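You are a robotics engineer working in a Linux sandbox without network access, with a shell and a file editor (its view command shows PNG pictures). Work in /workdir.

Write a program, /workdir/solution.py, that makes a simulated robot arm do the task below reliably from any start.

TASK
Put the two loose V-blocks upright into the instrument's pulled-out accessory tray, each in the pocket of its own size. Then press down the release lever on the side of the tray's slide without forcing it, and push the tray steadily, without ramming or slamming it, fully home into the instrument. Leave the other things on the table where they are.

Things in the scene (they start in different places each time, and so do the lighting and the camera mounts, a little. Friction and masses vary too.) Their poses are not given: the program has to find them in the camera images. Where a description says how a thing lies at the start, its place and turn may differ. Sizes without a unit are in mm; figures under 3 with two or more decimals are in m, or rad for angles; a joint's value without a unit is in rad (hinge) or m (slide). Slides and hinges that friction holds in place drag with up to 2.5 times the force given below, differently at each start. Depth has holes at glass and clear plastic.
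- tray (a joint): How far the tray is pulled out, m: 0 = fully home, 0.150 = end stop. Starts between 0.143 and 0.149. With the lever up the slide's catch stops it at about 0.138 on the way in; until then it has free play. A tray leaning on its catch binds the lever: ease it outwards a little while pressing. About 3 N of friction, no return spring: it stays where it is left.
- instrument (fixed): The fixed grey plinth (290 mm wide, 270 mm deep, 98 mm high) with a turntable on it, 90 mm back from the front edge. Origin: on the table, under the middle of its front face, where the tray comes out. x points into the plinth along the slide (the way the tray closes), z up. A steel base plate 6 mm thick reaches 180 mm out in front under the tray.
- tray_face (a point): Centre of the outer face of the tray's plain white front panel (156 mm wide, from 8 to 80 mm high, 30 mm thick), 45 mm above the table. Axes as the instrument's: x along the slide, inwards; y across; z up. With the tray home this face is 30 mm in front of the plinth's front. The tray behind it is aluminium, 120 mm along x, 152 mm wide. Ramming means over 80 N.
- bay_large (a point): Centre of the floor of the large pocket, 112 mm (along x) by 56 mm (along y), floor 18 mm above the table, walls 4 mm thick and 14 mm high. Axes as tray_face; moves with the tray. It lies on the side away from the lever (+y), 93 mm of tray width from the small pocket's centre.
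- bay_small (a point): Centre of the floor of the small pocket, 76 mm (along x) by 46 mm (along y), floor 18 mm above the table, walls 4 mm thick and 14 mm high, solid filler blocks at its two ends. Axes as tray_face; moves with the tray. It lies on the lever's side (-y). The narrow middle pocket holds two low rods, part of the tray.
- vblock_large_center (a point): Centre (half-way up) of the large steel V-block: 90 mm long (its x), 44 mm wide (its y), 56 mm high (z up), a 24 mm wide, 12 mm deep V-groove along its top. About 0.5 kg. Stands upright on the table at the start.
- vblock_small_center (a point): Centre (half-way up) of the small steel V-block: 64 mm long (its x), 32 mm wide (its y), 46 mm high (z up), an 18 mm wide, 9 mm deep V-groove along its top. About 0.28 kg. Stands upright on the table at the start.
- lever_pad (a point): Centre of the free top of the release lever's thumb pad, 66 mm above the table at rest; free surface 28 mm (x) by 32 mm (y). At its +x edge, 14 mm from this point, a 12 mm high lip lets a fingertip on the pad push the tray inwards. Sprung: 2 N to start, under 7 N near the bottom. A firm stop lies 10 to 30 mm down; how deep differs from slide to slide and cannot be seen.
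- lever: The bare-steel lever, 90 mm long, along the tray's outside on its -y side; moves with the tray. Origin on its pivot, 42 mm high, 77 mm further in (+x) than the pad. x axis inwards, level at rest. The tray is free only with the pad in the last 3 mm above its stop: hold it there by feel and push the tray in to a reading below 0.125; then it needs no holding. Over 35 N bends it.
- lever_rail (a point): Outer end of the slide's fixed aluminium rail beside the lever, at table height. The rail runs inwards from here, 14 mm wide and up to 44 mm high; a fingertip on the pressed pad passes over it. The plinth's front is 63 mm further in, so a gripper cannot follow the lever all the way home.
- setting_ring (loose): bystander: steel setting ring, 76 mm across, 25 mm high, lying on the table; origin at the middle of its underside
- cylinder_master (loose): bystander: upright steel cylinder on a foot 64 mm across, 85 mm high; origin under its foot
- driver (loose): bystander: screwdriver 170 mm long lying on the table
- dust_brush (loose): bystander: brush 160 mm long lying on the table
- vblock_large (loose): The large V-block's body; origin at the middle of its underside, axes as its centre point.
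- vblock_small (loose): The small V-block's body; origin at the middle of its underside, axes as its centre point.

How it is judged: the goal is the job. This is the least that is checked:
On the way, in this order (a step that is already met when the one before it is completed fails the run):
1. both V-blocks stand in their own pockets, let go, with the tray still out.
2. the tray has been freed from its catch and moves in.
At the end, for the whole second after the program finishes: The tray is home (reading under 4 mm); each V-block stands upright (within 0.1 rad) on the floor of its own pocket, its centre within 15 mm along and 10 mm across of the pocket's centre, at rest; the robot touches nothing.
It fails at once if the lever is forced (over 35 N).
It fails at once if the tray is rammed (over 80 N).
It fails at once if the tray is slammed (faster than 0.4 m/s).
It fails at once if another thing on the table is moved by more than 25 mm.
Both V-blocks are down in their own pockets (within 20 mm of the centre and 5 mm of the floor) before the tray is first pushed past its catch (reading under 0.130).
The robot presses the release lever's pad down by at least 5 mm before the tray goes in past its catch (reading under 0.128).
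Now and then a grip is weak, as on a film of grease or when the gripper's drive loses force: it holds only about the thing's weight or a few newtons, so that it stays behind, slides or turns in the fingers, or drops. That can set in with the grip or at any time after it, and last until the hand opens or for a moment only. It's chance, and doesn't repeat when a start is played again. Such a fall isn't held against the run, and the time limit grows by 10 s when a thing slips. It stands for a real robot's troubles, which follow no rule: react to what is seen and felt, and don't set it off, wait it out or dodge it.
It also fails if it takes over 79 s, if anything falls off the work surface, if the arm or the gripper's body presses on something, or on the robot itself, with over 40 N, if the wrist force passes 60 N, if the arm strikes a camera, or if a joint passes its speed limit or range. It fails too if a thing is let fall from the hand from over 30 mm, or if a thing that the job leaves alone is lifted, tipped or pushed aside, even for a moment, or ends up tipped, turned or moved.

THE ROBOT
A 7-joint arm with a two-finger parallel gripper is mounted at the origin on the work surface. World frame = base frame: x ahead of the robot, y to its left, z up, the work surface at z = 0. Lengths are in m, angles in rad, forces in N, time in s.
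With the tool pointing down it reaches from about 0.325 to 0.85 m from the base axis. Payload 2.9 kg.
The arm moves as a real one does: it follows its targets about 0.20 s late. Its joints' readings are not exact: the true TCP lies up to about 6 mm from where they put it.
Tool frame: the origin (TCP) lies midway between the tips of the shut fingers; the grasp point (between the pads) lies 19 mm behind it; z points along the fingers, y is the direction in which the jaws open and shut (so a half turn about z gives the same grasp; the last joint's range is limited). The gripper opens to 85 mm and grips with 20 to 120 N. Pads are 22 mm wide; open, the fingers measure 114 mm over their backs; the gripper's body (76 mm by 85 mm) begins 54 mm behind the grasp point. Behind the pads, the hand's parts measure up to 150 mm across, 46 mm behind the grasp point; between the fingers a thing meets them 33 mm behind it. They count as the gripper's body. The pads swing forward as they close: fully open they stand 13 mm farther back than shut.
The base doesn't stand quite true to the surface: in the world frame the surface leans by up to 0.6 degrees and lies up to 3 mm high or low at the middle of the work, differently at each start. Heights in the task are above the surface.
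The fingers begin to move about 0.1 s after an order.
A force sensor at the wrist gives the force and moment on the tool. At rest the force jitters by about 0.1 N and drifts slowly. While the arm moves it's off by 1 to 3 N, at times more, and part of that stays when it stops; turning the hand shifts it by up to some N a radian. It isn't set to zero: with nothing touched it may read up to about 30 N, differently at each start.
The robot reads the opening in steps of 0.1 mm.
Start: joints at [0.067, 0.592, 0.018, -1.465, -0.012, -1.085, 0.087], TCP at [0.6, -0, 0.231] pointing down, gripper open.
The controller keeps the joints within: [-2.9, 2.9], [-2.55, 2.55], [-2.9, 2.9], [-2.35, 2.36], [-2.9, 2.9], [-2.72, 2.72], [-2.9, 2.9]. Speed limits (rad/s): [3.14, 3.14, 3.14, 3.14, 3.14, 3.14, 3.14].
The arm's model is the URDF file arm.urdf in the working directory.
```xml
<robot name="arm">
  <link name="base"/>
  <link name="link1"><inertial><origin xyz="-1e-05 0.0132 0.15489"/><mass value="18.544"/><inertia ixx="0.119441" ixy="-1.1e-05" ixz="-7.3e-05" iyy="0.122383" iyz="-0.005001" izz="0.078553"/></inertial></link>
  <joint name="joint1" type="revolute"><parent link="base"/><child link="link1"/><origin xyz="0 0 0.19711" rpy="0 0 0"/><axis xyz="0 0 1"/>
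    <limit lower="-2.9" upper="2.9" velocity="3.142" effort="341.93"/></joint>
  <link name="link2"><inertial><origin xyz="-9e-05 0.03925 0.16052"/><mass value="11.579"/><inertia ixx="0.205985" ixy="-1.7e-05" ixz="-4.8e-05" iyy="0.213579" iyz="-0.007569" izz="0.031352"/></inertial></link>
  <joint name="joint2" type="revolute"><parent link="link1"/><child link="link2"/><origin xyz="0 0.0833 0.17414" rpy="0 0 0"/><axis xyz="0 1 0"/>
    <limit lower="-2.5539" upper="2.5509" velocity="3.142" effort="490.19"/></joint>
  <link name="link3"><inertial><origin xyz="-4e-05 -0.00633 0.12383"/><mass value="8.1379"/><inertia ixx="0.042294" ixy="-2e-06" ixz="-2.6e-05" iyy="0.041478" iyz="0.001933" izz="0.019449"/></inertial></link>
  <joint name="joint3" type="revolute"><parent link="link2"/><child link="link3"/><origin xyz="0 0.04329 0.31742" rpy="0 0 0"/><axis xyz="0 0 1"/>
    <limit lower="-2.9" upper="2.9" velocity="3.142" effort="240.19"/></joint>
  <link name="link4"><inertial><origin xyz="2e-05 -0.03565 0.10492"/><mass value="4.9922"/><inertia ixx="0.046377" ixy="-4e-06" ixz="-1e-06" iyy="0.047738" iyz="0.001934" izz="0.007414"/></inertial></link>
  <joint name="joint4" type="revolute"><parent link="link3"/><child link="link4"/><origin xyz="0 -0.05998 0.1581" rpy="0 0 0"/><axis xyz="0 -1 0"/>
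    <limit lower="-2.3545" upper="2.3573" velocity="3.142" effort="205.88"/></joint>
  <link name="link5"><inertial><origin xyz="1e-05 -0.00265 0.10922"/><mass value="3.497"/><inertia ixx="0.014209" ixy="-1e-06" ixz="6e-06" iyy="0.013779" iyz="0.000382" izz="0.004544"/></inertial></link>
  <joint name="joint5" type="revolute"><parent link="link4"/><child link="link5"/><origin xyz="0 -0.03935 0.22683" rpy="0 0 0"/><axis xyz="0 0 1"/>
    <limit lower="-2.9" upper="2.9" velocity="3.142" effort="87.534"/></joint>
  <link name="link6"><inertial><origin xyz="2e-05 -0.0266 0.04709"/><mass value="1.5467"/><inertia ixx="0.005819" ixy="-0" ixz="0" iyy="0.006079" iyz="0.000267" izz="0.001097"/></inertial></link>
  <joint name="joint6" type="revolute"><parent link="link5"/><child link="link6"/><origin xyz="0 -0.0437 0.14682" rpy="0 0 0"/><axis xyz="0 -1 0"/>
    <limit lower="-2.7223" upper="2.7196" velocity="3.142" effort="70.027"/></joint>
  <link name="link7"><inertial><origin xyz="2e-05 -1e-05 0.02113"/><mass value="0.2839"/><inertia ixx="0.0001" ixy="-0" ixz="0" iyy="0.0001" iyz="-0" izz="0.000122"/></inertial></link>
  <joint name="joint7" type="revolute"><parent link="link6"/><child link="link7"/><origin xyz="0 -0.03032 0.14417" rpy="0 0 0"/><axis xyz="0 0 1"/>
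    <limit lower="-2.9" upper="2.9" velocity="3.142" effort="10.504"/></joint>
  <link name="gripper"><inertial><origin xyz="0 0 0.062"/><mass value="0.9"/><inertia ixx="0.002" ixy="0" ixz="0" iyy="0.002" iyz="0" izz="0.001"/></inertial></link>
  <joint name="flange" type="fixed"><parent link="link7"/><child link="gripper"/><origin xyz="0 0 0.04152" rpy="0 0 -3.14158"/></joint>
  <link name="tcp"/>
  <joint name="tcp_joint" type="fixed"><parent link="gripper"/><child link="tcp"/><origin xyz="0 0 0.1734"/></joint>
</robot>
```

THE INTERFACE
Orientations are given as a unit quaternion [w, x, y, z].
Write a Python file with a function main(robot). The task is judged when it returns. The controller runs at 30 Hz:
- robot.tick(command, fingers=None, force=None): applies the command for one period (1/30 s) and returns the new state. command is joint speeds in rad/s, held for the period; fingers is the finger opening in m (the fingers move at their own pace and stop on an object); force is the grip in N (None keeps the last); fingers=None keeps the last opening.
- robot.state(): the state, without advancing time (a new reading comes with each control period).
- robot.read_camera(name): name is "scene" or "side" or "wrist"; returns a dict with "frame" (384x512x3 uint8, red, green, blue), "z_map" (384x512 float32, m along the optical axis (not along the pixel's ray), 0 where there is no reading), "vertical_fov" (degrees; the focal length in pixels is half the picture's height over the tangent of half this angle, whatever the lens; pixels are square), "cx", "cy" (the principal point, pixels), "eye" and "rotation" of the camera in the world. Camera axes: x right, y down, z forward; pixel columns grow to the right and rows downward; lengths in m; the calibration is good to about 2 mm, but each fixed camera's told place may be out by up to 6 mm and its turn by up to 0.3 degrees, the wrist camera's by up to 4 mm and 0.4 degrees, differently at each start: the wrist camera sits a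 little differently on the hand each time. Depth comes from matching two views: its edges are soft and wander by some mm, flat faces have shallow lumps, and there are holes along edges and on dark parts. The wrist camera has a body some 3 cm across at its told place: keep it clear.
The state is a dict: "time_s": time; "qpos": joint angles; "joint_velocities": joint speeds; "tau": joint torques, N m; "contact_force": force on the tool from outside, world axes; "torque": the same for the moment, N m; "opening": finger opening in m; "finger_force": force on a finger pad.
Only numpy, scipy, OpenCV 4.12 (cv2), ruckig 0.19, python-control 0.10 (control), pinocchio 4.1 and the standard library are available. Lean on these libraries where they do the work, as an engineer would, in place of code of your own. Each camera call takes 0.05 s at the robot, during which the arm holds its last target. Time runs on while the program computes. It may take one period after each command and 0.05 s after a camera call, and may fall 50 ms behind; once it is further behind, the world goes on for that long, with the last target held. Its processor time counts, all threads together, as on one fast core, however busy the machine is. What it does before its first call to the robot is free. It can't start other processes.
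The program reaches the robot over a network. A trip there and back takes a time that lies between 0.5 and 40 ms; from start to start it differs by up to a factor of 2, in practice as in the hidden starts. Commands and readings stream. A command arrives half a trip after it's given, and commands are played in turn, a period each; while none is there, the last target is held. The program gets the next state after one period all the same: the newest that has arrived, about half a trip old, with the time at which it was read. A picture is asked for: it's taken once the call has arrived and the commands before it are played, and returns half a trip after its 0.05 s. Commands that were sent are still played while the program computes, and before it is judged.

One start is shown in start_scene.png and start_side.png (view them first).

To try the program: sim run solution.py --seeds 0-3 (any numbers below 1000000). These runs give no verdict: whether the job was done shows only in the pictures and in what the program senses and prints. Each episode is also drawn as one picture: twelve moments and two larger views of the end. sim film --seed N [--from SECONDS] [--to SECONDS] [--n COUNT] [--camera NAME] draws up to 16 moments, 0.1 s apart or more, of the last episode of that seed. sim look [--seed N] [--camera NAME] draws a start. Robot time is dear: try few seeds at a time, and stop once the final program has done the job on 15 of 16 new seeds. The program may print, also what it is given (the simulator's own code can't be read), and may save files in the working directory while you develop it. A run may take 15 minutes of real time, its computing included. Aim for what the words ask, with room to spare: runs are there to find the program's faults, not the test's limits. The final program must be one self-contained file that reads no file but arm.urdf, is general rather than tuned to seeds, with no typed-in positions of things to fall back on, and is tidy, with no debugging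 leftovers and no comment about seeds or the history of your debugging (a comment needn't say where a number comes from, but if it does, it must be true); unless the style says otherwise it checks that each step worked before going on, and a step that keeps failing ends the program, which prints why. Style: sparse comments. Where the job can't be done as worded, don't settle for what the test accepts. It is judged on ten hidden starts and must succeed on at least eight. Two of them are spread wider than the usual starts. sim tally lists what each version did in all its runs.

```bash
cd /workdir; ls -la; sim --help; nproc; python3 -c "import sys;print(sys.version)"; pip list 2>/dev/null
```

View /workdir/start_scene.png

View /workdir/start_side.png

```text
total 532
drwxr-xr-x  3 agent agent   4096 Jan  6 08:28 .
drwxr-xr-x 23 root  root    4096 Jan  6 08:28 ..
-rw-r--r--  1 agent agent   3506 Jan  1  1970 arm.urdf
drwxr-xr-x  2 agent agent   4096 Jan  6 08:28 pics
-rw-r--r--  1 agent agent 260345 Jan  1  1970 start_scene.png
-rw-r--r--  1 agent agent 264961 Jan  1  1970 start_side.png
usage: sim [-h] {run,look,film,tally} ...

positional arguments:
  {run,look,film,tally}

options:
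  -h, --help            show this help message and exit
4
3.13.15 (main, Aug  5 2026, 12:25:43) [GCC 15.3.0]
```

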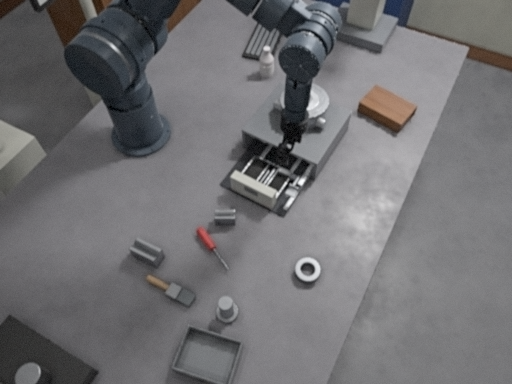

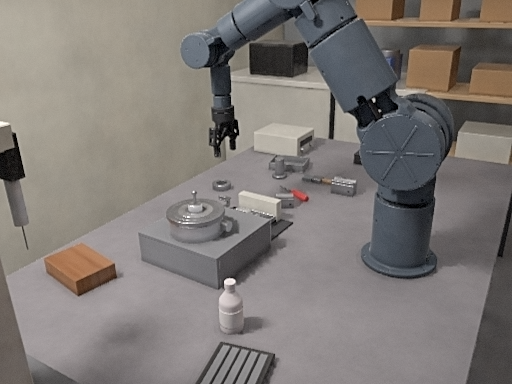

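```bash
cd /workdir; sim run --help; sim look --help; sim film --help; sim tally; ls pics; for s in 1 2 3 4 5 6; do sim look --seed $s --camera scene; done; sim look --seed 1 --camera wrist; python3 -c "import cv2,scipy,pinocchio,ruckig;print('ok')"; python3 -c "import matplotlib"
```

```text
usage: sim run [-h] [--seeds SEEDS] [--film] program

positional arguments:
  program

options:
  -h, --help     show this help message and exit
  --seeds SEEDS
  --film
usage: sim look [-h] [--seed SEED] [--camera CAMERA]

options:
  -h, --help       show this help message and exit
  --seed SEED
  --camera CAMERA
usage: sim film [-h] [--seed SEED] [--from START] [--to STOP] [--n N]
                [--camera CAMERA]

options:
  -h, --help       show this help message and exit
  --seed SEED
  --from START
  --to STOP
  --n N
  --camera CAMERA
no runs yet
picture: /workdir/pics/look_1.png
picture: /workdir/pics/look_2.png
picture: /workdir/pics/look_3.png
picture: /workdir/pics/look_4.png
picture: /workdir/pics/look_5.png
picture: /workdir/pics/look_6.png
picture: /workdir/pics/look_7.png
ok
```

```bash
cd /workdir; python3 -c "
import cv2,numpy as np
ims=[cv2.imread(f'pics/look_{i}.png') for i in range(1,8)]
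print([i.shape for i in ims])
cv2.imwrite('m.png',np.vstack([np.hstack(ims[:3]),np.hstack(ims[3:6])]))
"
```

View /workdir/m.png

View /workdir/pics/look_7.png

```text
[(384, 512, 3), (384, 512, 3), (384, 512, 3), (384, 512, 3), (384, 512, 3), (384, 512, 3), (384, 512, 3)]
```

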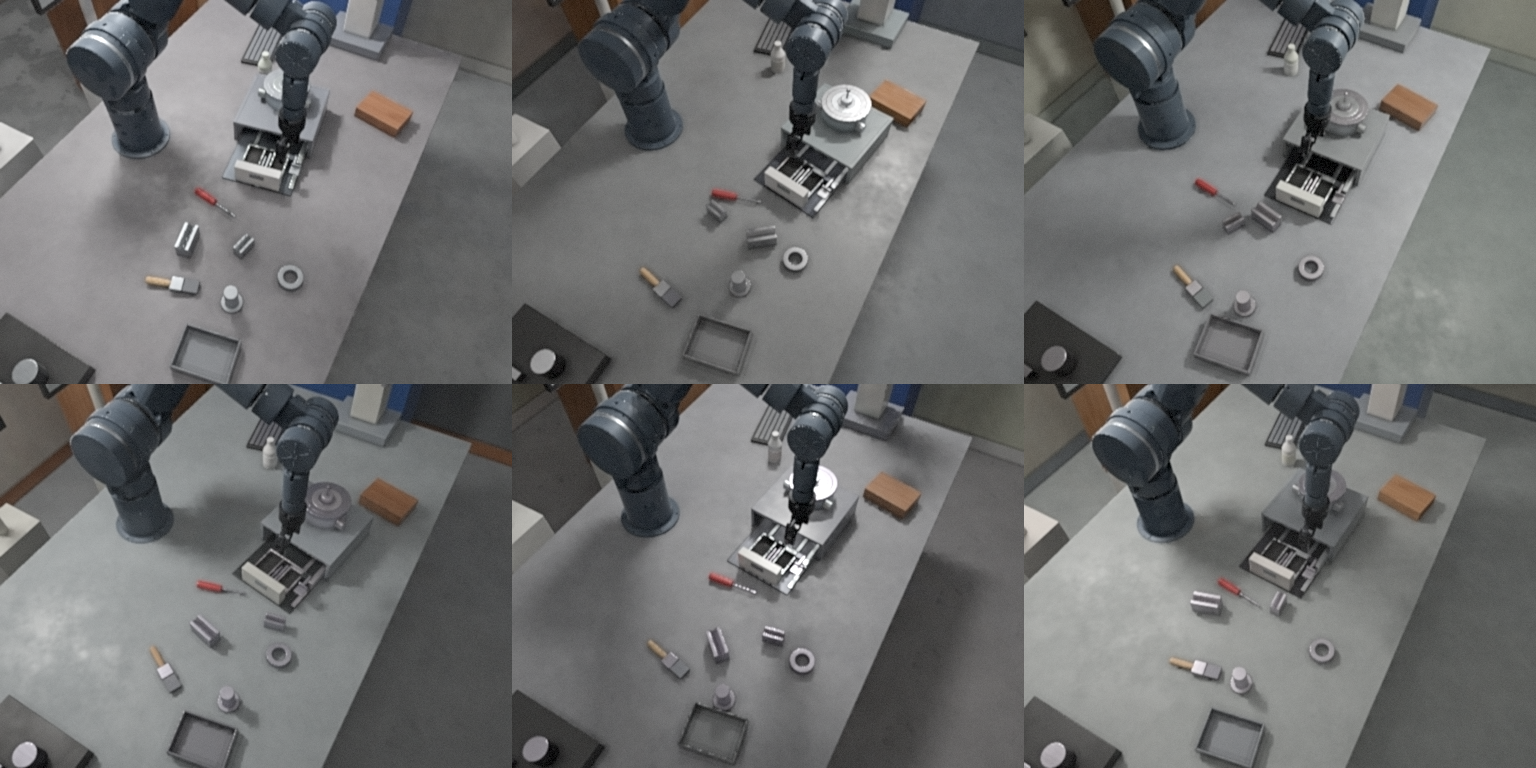

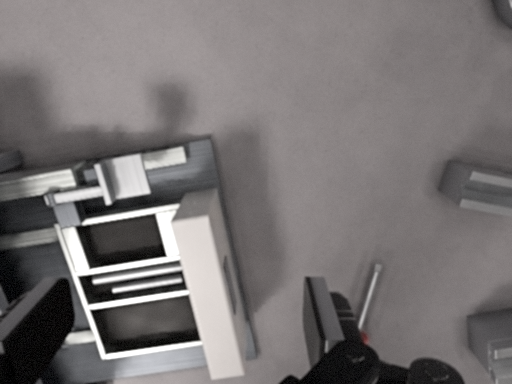

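```bash
cd /workdir; mkdir -p data; cat > probe0.py <<'E'
import numpy as np, pinocchio as pin, pickle, time
def main(robot):
    m=pin.buildModelFromUrdf('arm.urdf'); d=m.createData(); f=m.getFrameId('tcp')
    s=robot.state(); print(s)
    pin.framesForwardKinematics(m,d,np.array(s['qpos'])); T=d.oMf[f].homogeneous; print(T)
    out={}
    for n in ('scene','side','wrist'):
        c=robot.read_camera(n); out[n]=c
        print(n,{k:v for k,v in c.items() if k not in('frame','z_map')})
    c=out['wrist']
    print(T[:3,:3].T@(np.array(c['eye'])-T[:3,3]))
    pickle.dump(out,open('data/p0.pkl','wb'))
    for i in range(40):
        s=robot.tick(np.zeros(7),fingers=0.0,force=40)
        print(round(s['time_s'],3),s['opening'],s['finger_force'],np.round(s['contact_force'],2))
E
sim run probe0.py --seeds 0
```

```text
seed 0: ran (2.78 s)
  peaks (forces smoothed over 0.04 s; joint_speed as a share of its limit): {'wrist_N': 0.14, 'joint_speed': 0.0}
  printed:
    {'time_s': 0.0, 'qpos': array([ 0.06668831,  0.59202681,  0.01998936, -1.46511336, -0.01050228,
           -1.08489477,  0.08721155]), 'joint_velocities': array([-5.55239379e-03, -9.83138969e-04, -3.93141598e-03,  9.25655070e-04,
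           -5.43874311e-04,  1.02026011e-03,  7.87543772e-05]), 'tau': array([-8.18944450e-01, -1.26797055e+02, -7.10574310e+00,  3.97211732e+01,
           -1.78514933e+00, -2.03049389e-02,  4.04717141e-02]), 'contact_force': array([  3.52088992,   6.78953726, -11.37390261]), 'torque': array([ 0.12289054, -0.09419769, -0.01938017]), 'finger_force': 0.0, 'opening': 0.08536200000000001}
    [[ 9.99999424e-01  9.59856186e-04 -4.81209855e-04  5.99977093e-01]
     [ 9.60737272e-04 -9.99997857e-01  1.83410453e-03  1.35741637e-03]
     [-4.79448347e-04 -1.83456579e-03 -9.99998202e-01  2.30904824e-01]
     [ 0.00000000e+00  0.00000000e+00  0.00000000e+00  1.00000000e+00]]
    scene {'vertical_fov': 47.36879432782381, 'cx': 256.47428633231107, 'cy': 196.12328800206367, 'eye': array([ 0.90163082, -0.75771805,  1.26312737]), 'rotation': array([-0.2750426 ,  0.92849656,  0.23953736, -0.06976785])}
    side {'vertical_fov': 44.02758561660269, 'cx': 252.73304777755848, 'cy': 191.11446350593707, 'eye': array([-0.24810905,  1.22683279,  0.72282274]), 'rotation': array([ 0.14303555, -0.22919544,  0.8027648 , -0.53158156])}
    wrist {'vertical_fov': 51.27820550004651, 'cx': 255.77536169979467, 'cy': 194.88282390224154, 'eye': array([ 0.6813511 , -0.02120428,  0.37312481]), 'rotation': array([ 0.11288123,  0.69815285, -0.69770029, -0.11425727])}
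    [ 0.0812841   0.02237885 -0.14230027]
    0.183 0.08536200000000001 0.0 [  3.49   6.91 -11.23]
    0.217 0.08536200000000001 0.0 [  3.4    6.7  -11.39]
    0.25 0.08536200000000001 0.0 [  3.44   6.6  -11.37]
    0.283 0.082041 0.0 [  3.56   6.52 -11.45]
    0.317 0.077613 0.0 [  3.42   6.7  -11.34]
    0.35 0.073185 0.0 [  3.47   6.88 -11.29]
    0.383 0.068634 0.0 [  3.37   6.61 -11.27]
    0.417 0.063837 0.0 [  3.35   6.56 -11.38]
    0.45 0.05904 0.0 [  3.51   6.64 -11.24]
    0.483 0.05412 0.0 [  3.47   6.63 -11.47]
    0.517 0.049077 0.0 [  3.51   6.69 -11.43]
    0.55 0.043911000000000006 0.0 [  3.4    6.58 -11.5 ]
    0.583 0.038745 0.0 [  3.35   6.66 -11.54]
    0.617 0.033456 0.0 [  3.43   6.61 -11.4 ]
    0.65 0.028167 0.0 [  3.42   6.77 -11.35]
    0.683 0.022878000000000003 0.0 [  3.42   6.67 -11.35]
    0.717 0.017589 0.0 [  3.41   6.68 -11.36]
    0.75 0.0123 0.0 [  3.46   6.64 -11.36]
    0.783 0.007134000000000001 0.0 [  3.37   6.75 -11.44]
    0.817 0.002091 0.0 [  3.39   6.61 -11.44]
    0.85 0.000246 0.0 [  3.49   6.7  -11.35]
    0.883 0.0 0.0 [  3.44   6.72 -11.38]
    0.917 0.0 0.0 [  3.52   6.73 -11.42]
    0.95 0.0 0.0 [  3.48   6.57 -11.34]
    0.983 0.0 0.0 [  3.49   6.69 -11.42]
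    1.017 0.0 0.0 [  3.5    6.67 -11.46]
    1.05 0.0 0.0 [  3.48   6.66 -11.44]
    1.083 0.0 0.0 [  3.53   6.71 -11.39]
    1.117 0.0 0.0 [  3.48   6.78 -11.42]
    1.15 0.0 0.0 [  3.56   6.7  -11.48]
    1.183 0.0 0.0 [  3.57   6.65 -11.43]
    1.217 0.0 0.0 [  3.55   6.76 -11.41]
    1.25 0.0 0.0 [  3.52   6.73 -11.42]
    1.283 0.0 0.0 [  3.58   6.68 -11.36]
    1.317 0.0 0.0 [  3.52   6.69 -11.43]
    1.35 0.0 0.0 [  3.58   6.63 -11.37]
    1.383 0.0 0.0 [  3.51   6.72 -11.35]
    1.417 0.0 0.0 [  3.54   6.76 -11.37]
    1.45 0.0 0.0 [  3.52   6.7  -11.36]
    1.483 0.0 0.0 [  3.49   6.71 -11.33]
seed 0 drawn, picture: /workdir/pics/film_1_0.png
1 run
```

```bash
cd /workdir; cat > base.py <<'E'
import numpy as np, pinocchio as pin, pickle, cv2
from ruckig import Ruckig, InputParameter, Trajectory
from scipy.spatial.transform import Rotation as Rot
DT=1/30
def down(yaw):
    c,s=np.cos(yaw),np.sin(yaw)
    return np.array([[c,s,0],[s,-c,0],[0,0,-1.]])
class Arm:
    def __init__(s,robot):
        s.m=pin.buildModelFromUrdf('arm.urdf'); s.d=s.m.createData(); s.f=s.m.getFrameId('tcp')
        s.r=robot; s.s=robot.state(); s.q=np.array(s.s['qpos']); s.log=[]
        p,R=s.fk(s.q); s.x=np.r_[p,0.]
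    def fk(s,q):
        pin.framesForwardKinematics(s.m,s.d,q); T=s.d.oMf[s.f]; return T.translation.copy(),T.rotation.copy()
    def ik(s,p,R,q):
        for i in range(3):
            p0,R0=s.fk(q); J=pin.computeFrameJacobian(s.m,s.d,q,s.f,pin.LOCAL_WORLD_ALIGNED)
            e=np.r_[p-p0,pin.log3(R@R0.T)]
            Jp=J.T@np.linalg.inv(J@J.T+1e-6*np.eye(6))
            n=np.zeros(7); n[2]=-0.01*q[2]
            q=q+Jp@e+(np.eye(7)-Jp@J)@n
        return q
    def step(s,x,**k):
        q=s.ik(x[:3],down(x[3]),s.q); s.s=s.r.tick((q-s.q)/DT,**k); s.q=q; s.x=np.array(x)
        s.log.append(np.r_[s.s['time_s'],x,s.fk(np.array(s.s['qpos']))[0],s.s['contact_force'],s.s['torque'],s.s['opening'],s.s['finger_force']])
    def move(s,x,v=0.4,**k):
        i=InputParameter(4); i.current_position=list(s.x); i.target_position=list(x)
        i.max_velocity=[v,v,v,1.8]; i.max_acceleration=[1.2,1.2,1.2,5]; i.max_jerk=[8,8,8,30]
        t=Trajectory(4); Ruckig(4).calculate(i,t)
        for tt in np.arange(DT,t.duration+DT,DT): s.step(np.array(t.at_time(tt)[0]),**k)
    def wait(s,t,**k):
        for _ in range(int(t/DT)): s.step(s.x,**k)
    def snap(s,n):
        c=s.r.read_camera(n); c['q']=np.array(s.r.state()['qpos']); c['tcp']=s.fk(c['q']); c['name']=n; return c
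E
cat base.py > probe1.py; cat >> probe1.py <<'E'
def main(robot):
    a=Arm(robot); o=[]
    o+=[a.snap('scene'),a.snap('side'),a.snap('wrist')]
    for x in ([.55,-.25,.26,0],[.52,-.02,.26,0],[.55,0.0,.17,0],[.55,0,.17,-1.57],[.55,0,.17,1.57],[.5,-.25,.15,0]):
        a.move(x); a.wait(.6); c=a.snap('wrist'); o.append(c)
        p,R=c['tcp']; print(np.round(1000*R.T@(c['eye']-p),2), np.round((Rot.from_matrix(R).inv()*Rot.from_quat(np.roll(c['rotation'],-1))).as_rotvec(),4), np.round(1000*(p-x[:3]),2),np.round(a.s['contact_force'],1))
    o+=[a.snap('scene'),a.snap('side')]
    pickle.dump((o,np.array(a.log)),open('data/p1_%d.pkl'%int(abs(o[0]['eye'][0])*1e5),'wb'))
E
sim run probe1.py --seeds 0-2; ls -ltr data
```

```text
seed 0: ran (13.49 s)
  peaks (forces smoothed over 0.04 s; joint_speed as a share of its limit): {'wrist_N': 2.3, 'joint_speed': 0.52}
  printed:
    [  81.31   22.23 -142.22] [-0.2527 -0.2531  1.5564] [-0.84 -1.69  0.61] [  3.7   6.9 -11.5]
    [  81.29   22.36 -142.13] [-0.2526 -0.2536  1.5566] [-0.56 -2.68  0.37] [  3.3   6.8 -11.6]
    [  81.27   22.42 -142.53] [-0.2523 -0.2528  1.5567] [-1.92 -1.5  -0.38] [  3.6   6.9 -11.4]
    [  80.98   22.01 -141.84] [-0.2523 -0.2531  1.556 ] [ 0.9  -0.79  0.47] [  4.1   5.8 -11.3]
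    [  81.12   22.29 -142.76] [-0.2535 -0.253   1.5567] [-0.5  -1.48  0.47] [  2.5   6.4 -11.6]
    [  81.02   22.31 -142.45] [-0.2523 -0.253   1.5571] [ 0.83 -1.64 -1.41] [  3.5   6.7 -11.5]
seed 1: ran (13.49 s)
  peaks (forces smoothed over 0.04 s; joint_speed as a share of its limit): {'wrist_N': 2.28, 'joint_speed': 0.52}
  printed:
    [  81.31   22.24 -142.23] [-0.2527 -0.2531  1.5564] [-0.8  -1.62  0.6 ] [ 0.9 -6.3 -2.8]
    [  81.29   22.36 -142.13] [-0.2526 -0.2536  1.5566] [-0.54 -2.62  0.37] [ 1.2 -6.4 -3.2]
    [  81.28   22.42 -142.53] [-0.2523 -0.2528  1.5567] [-1.93 -1.43 -0.42] [ 0.9 -6.7 -2.8]
    [  80.97   22.   -141.85] [-0.2523 -0.2531  1.556 ] [ 0.92 -0.73  0.48] [ 0.7 -6.3 -2.9]
    [  81.14   22.31 -142.71] [-0.2534 -0.253   1.5567] [-0.49 -1.44  0.52] [ 1.  -5.9 -3.3]
    [  81.04   22.3  -142.46] [-0.2523 -0.253   1.557 ] [ 0.87 -1.61 -1.42] [ 1.4 -6.5 -2.9]
seed 2: ran (13.49 s)
  peaks (forces smoothed over 0.04 s; joint_speed as a share of its limit): {'wrist_N': 2.29, 'joint_speed': 0.52}
  printed:
    [  81.31   22.23 -142.22] [-0.2527 -0.2531  1.5564] [-0.85 -1.7   0.62] [-0.3 -2.6 -9.7]
    [  81.3    22.35 -142.13] [-0.2526 -0.2536  1.5565] [-0.58 -2.72  0.38] [-0.2 -2.8 -9.5]
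    [  81.28   22.41 -142.54] [-0.2523 -0.2528  1.5567] [-1.95 -1.52 -0.42] [ -0.2  -2.7 -10.1]
    [  80.98   22.01 -141.86] [-0.2523 -0.2531  1.5561] [ 0.89 -0.8   0.48] [-0.4 -2.6 -9.6]
    [  81.14   22.31 -142.72] [-0.2534 -0.253   1.5567] [-0.52 -1.52  0.52] [-0.4 -2.3 -9.7]
    [  81.02   22.32 -142.47] [-0.2523 -0.253   1.5571] [ 0.82 -1.65 -1.4 ] [-0.1 -2.6 -9.7]
seed 0 drawn, picture: /workdir/pics/film_4_0.png
seed 1 drawn, picture: /workdir/pics/film_4_1.png
seed 2 drawn, picture: /workdir/pics/film_4_2.png
3 run
total 48544
-rw-r--r-- 1 agent agent  4129792 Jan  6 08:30 p0.pkl
-rw-r--r-- 1 agent agent 15189389 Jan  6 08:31 p1_91433.pkl
-rw-r--r-- 1 agent agent 15189389 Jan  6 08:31 p1_90163.pkl
-rw-r--r-- 1 agent agent 15189389 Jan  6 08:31 p1_91851.pkl
```

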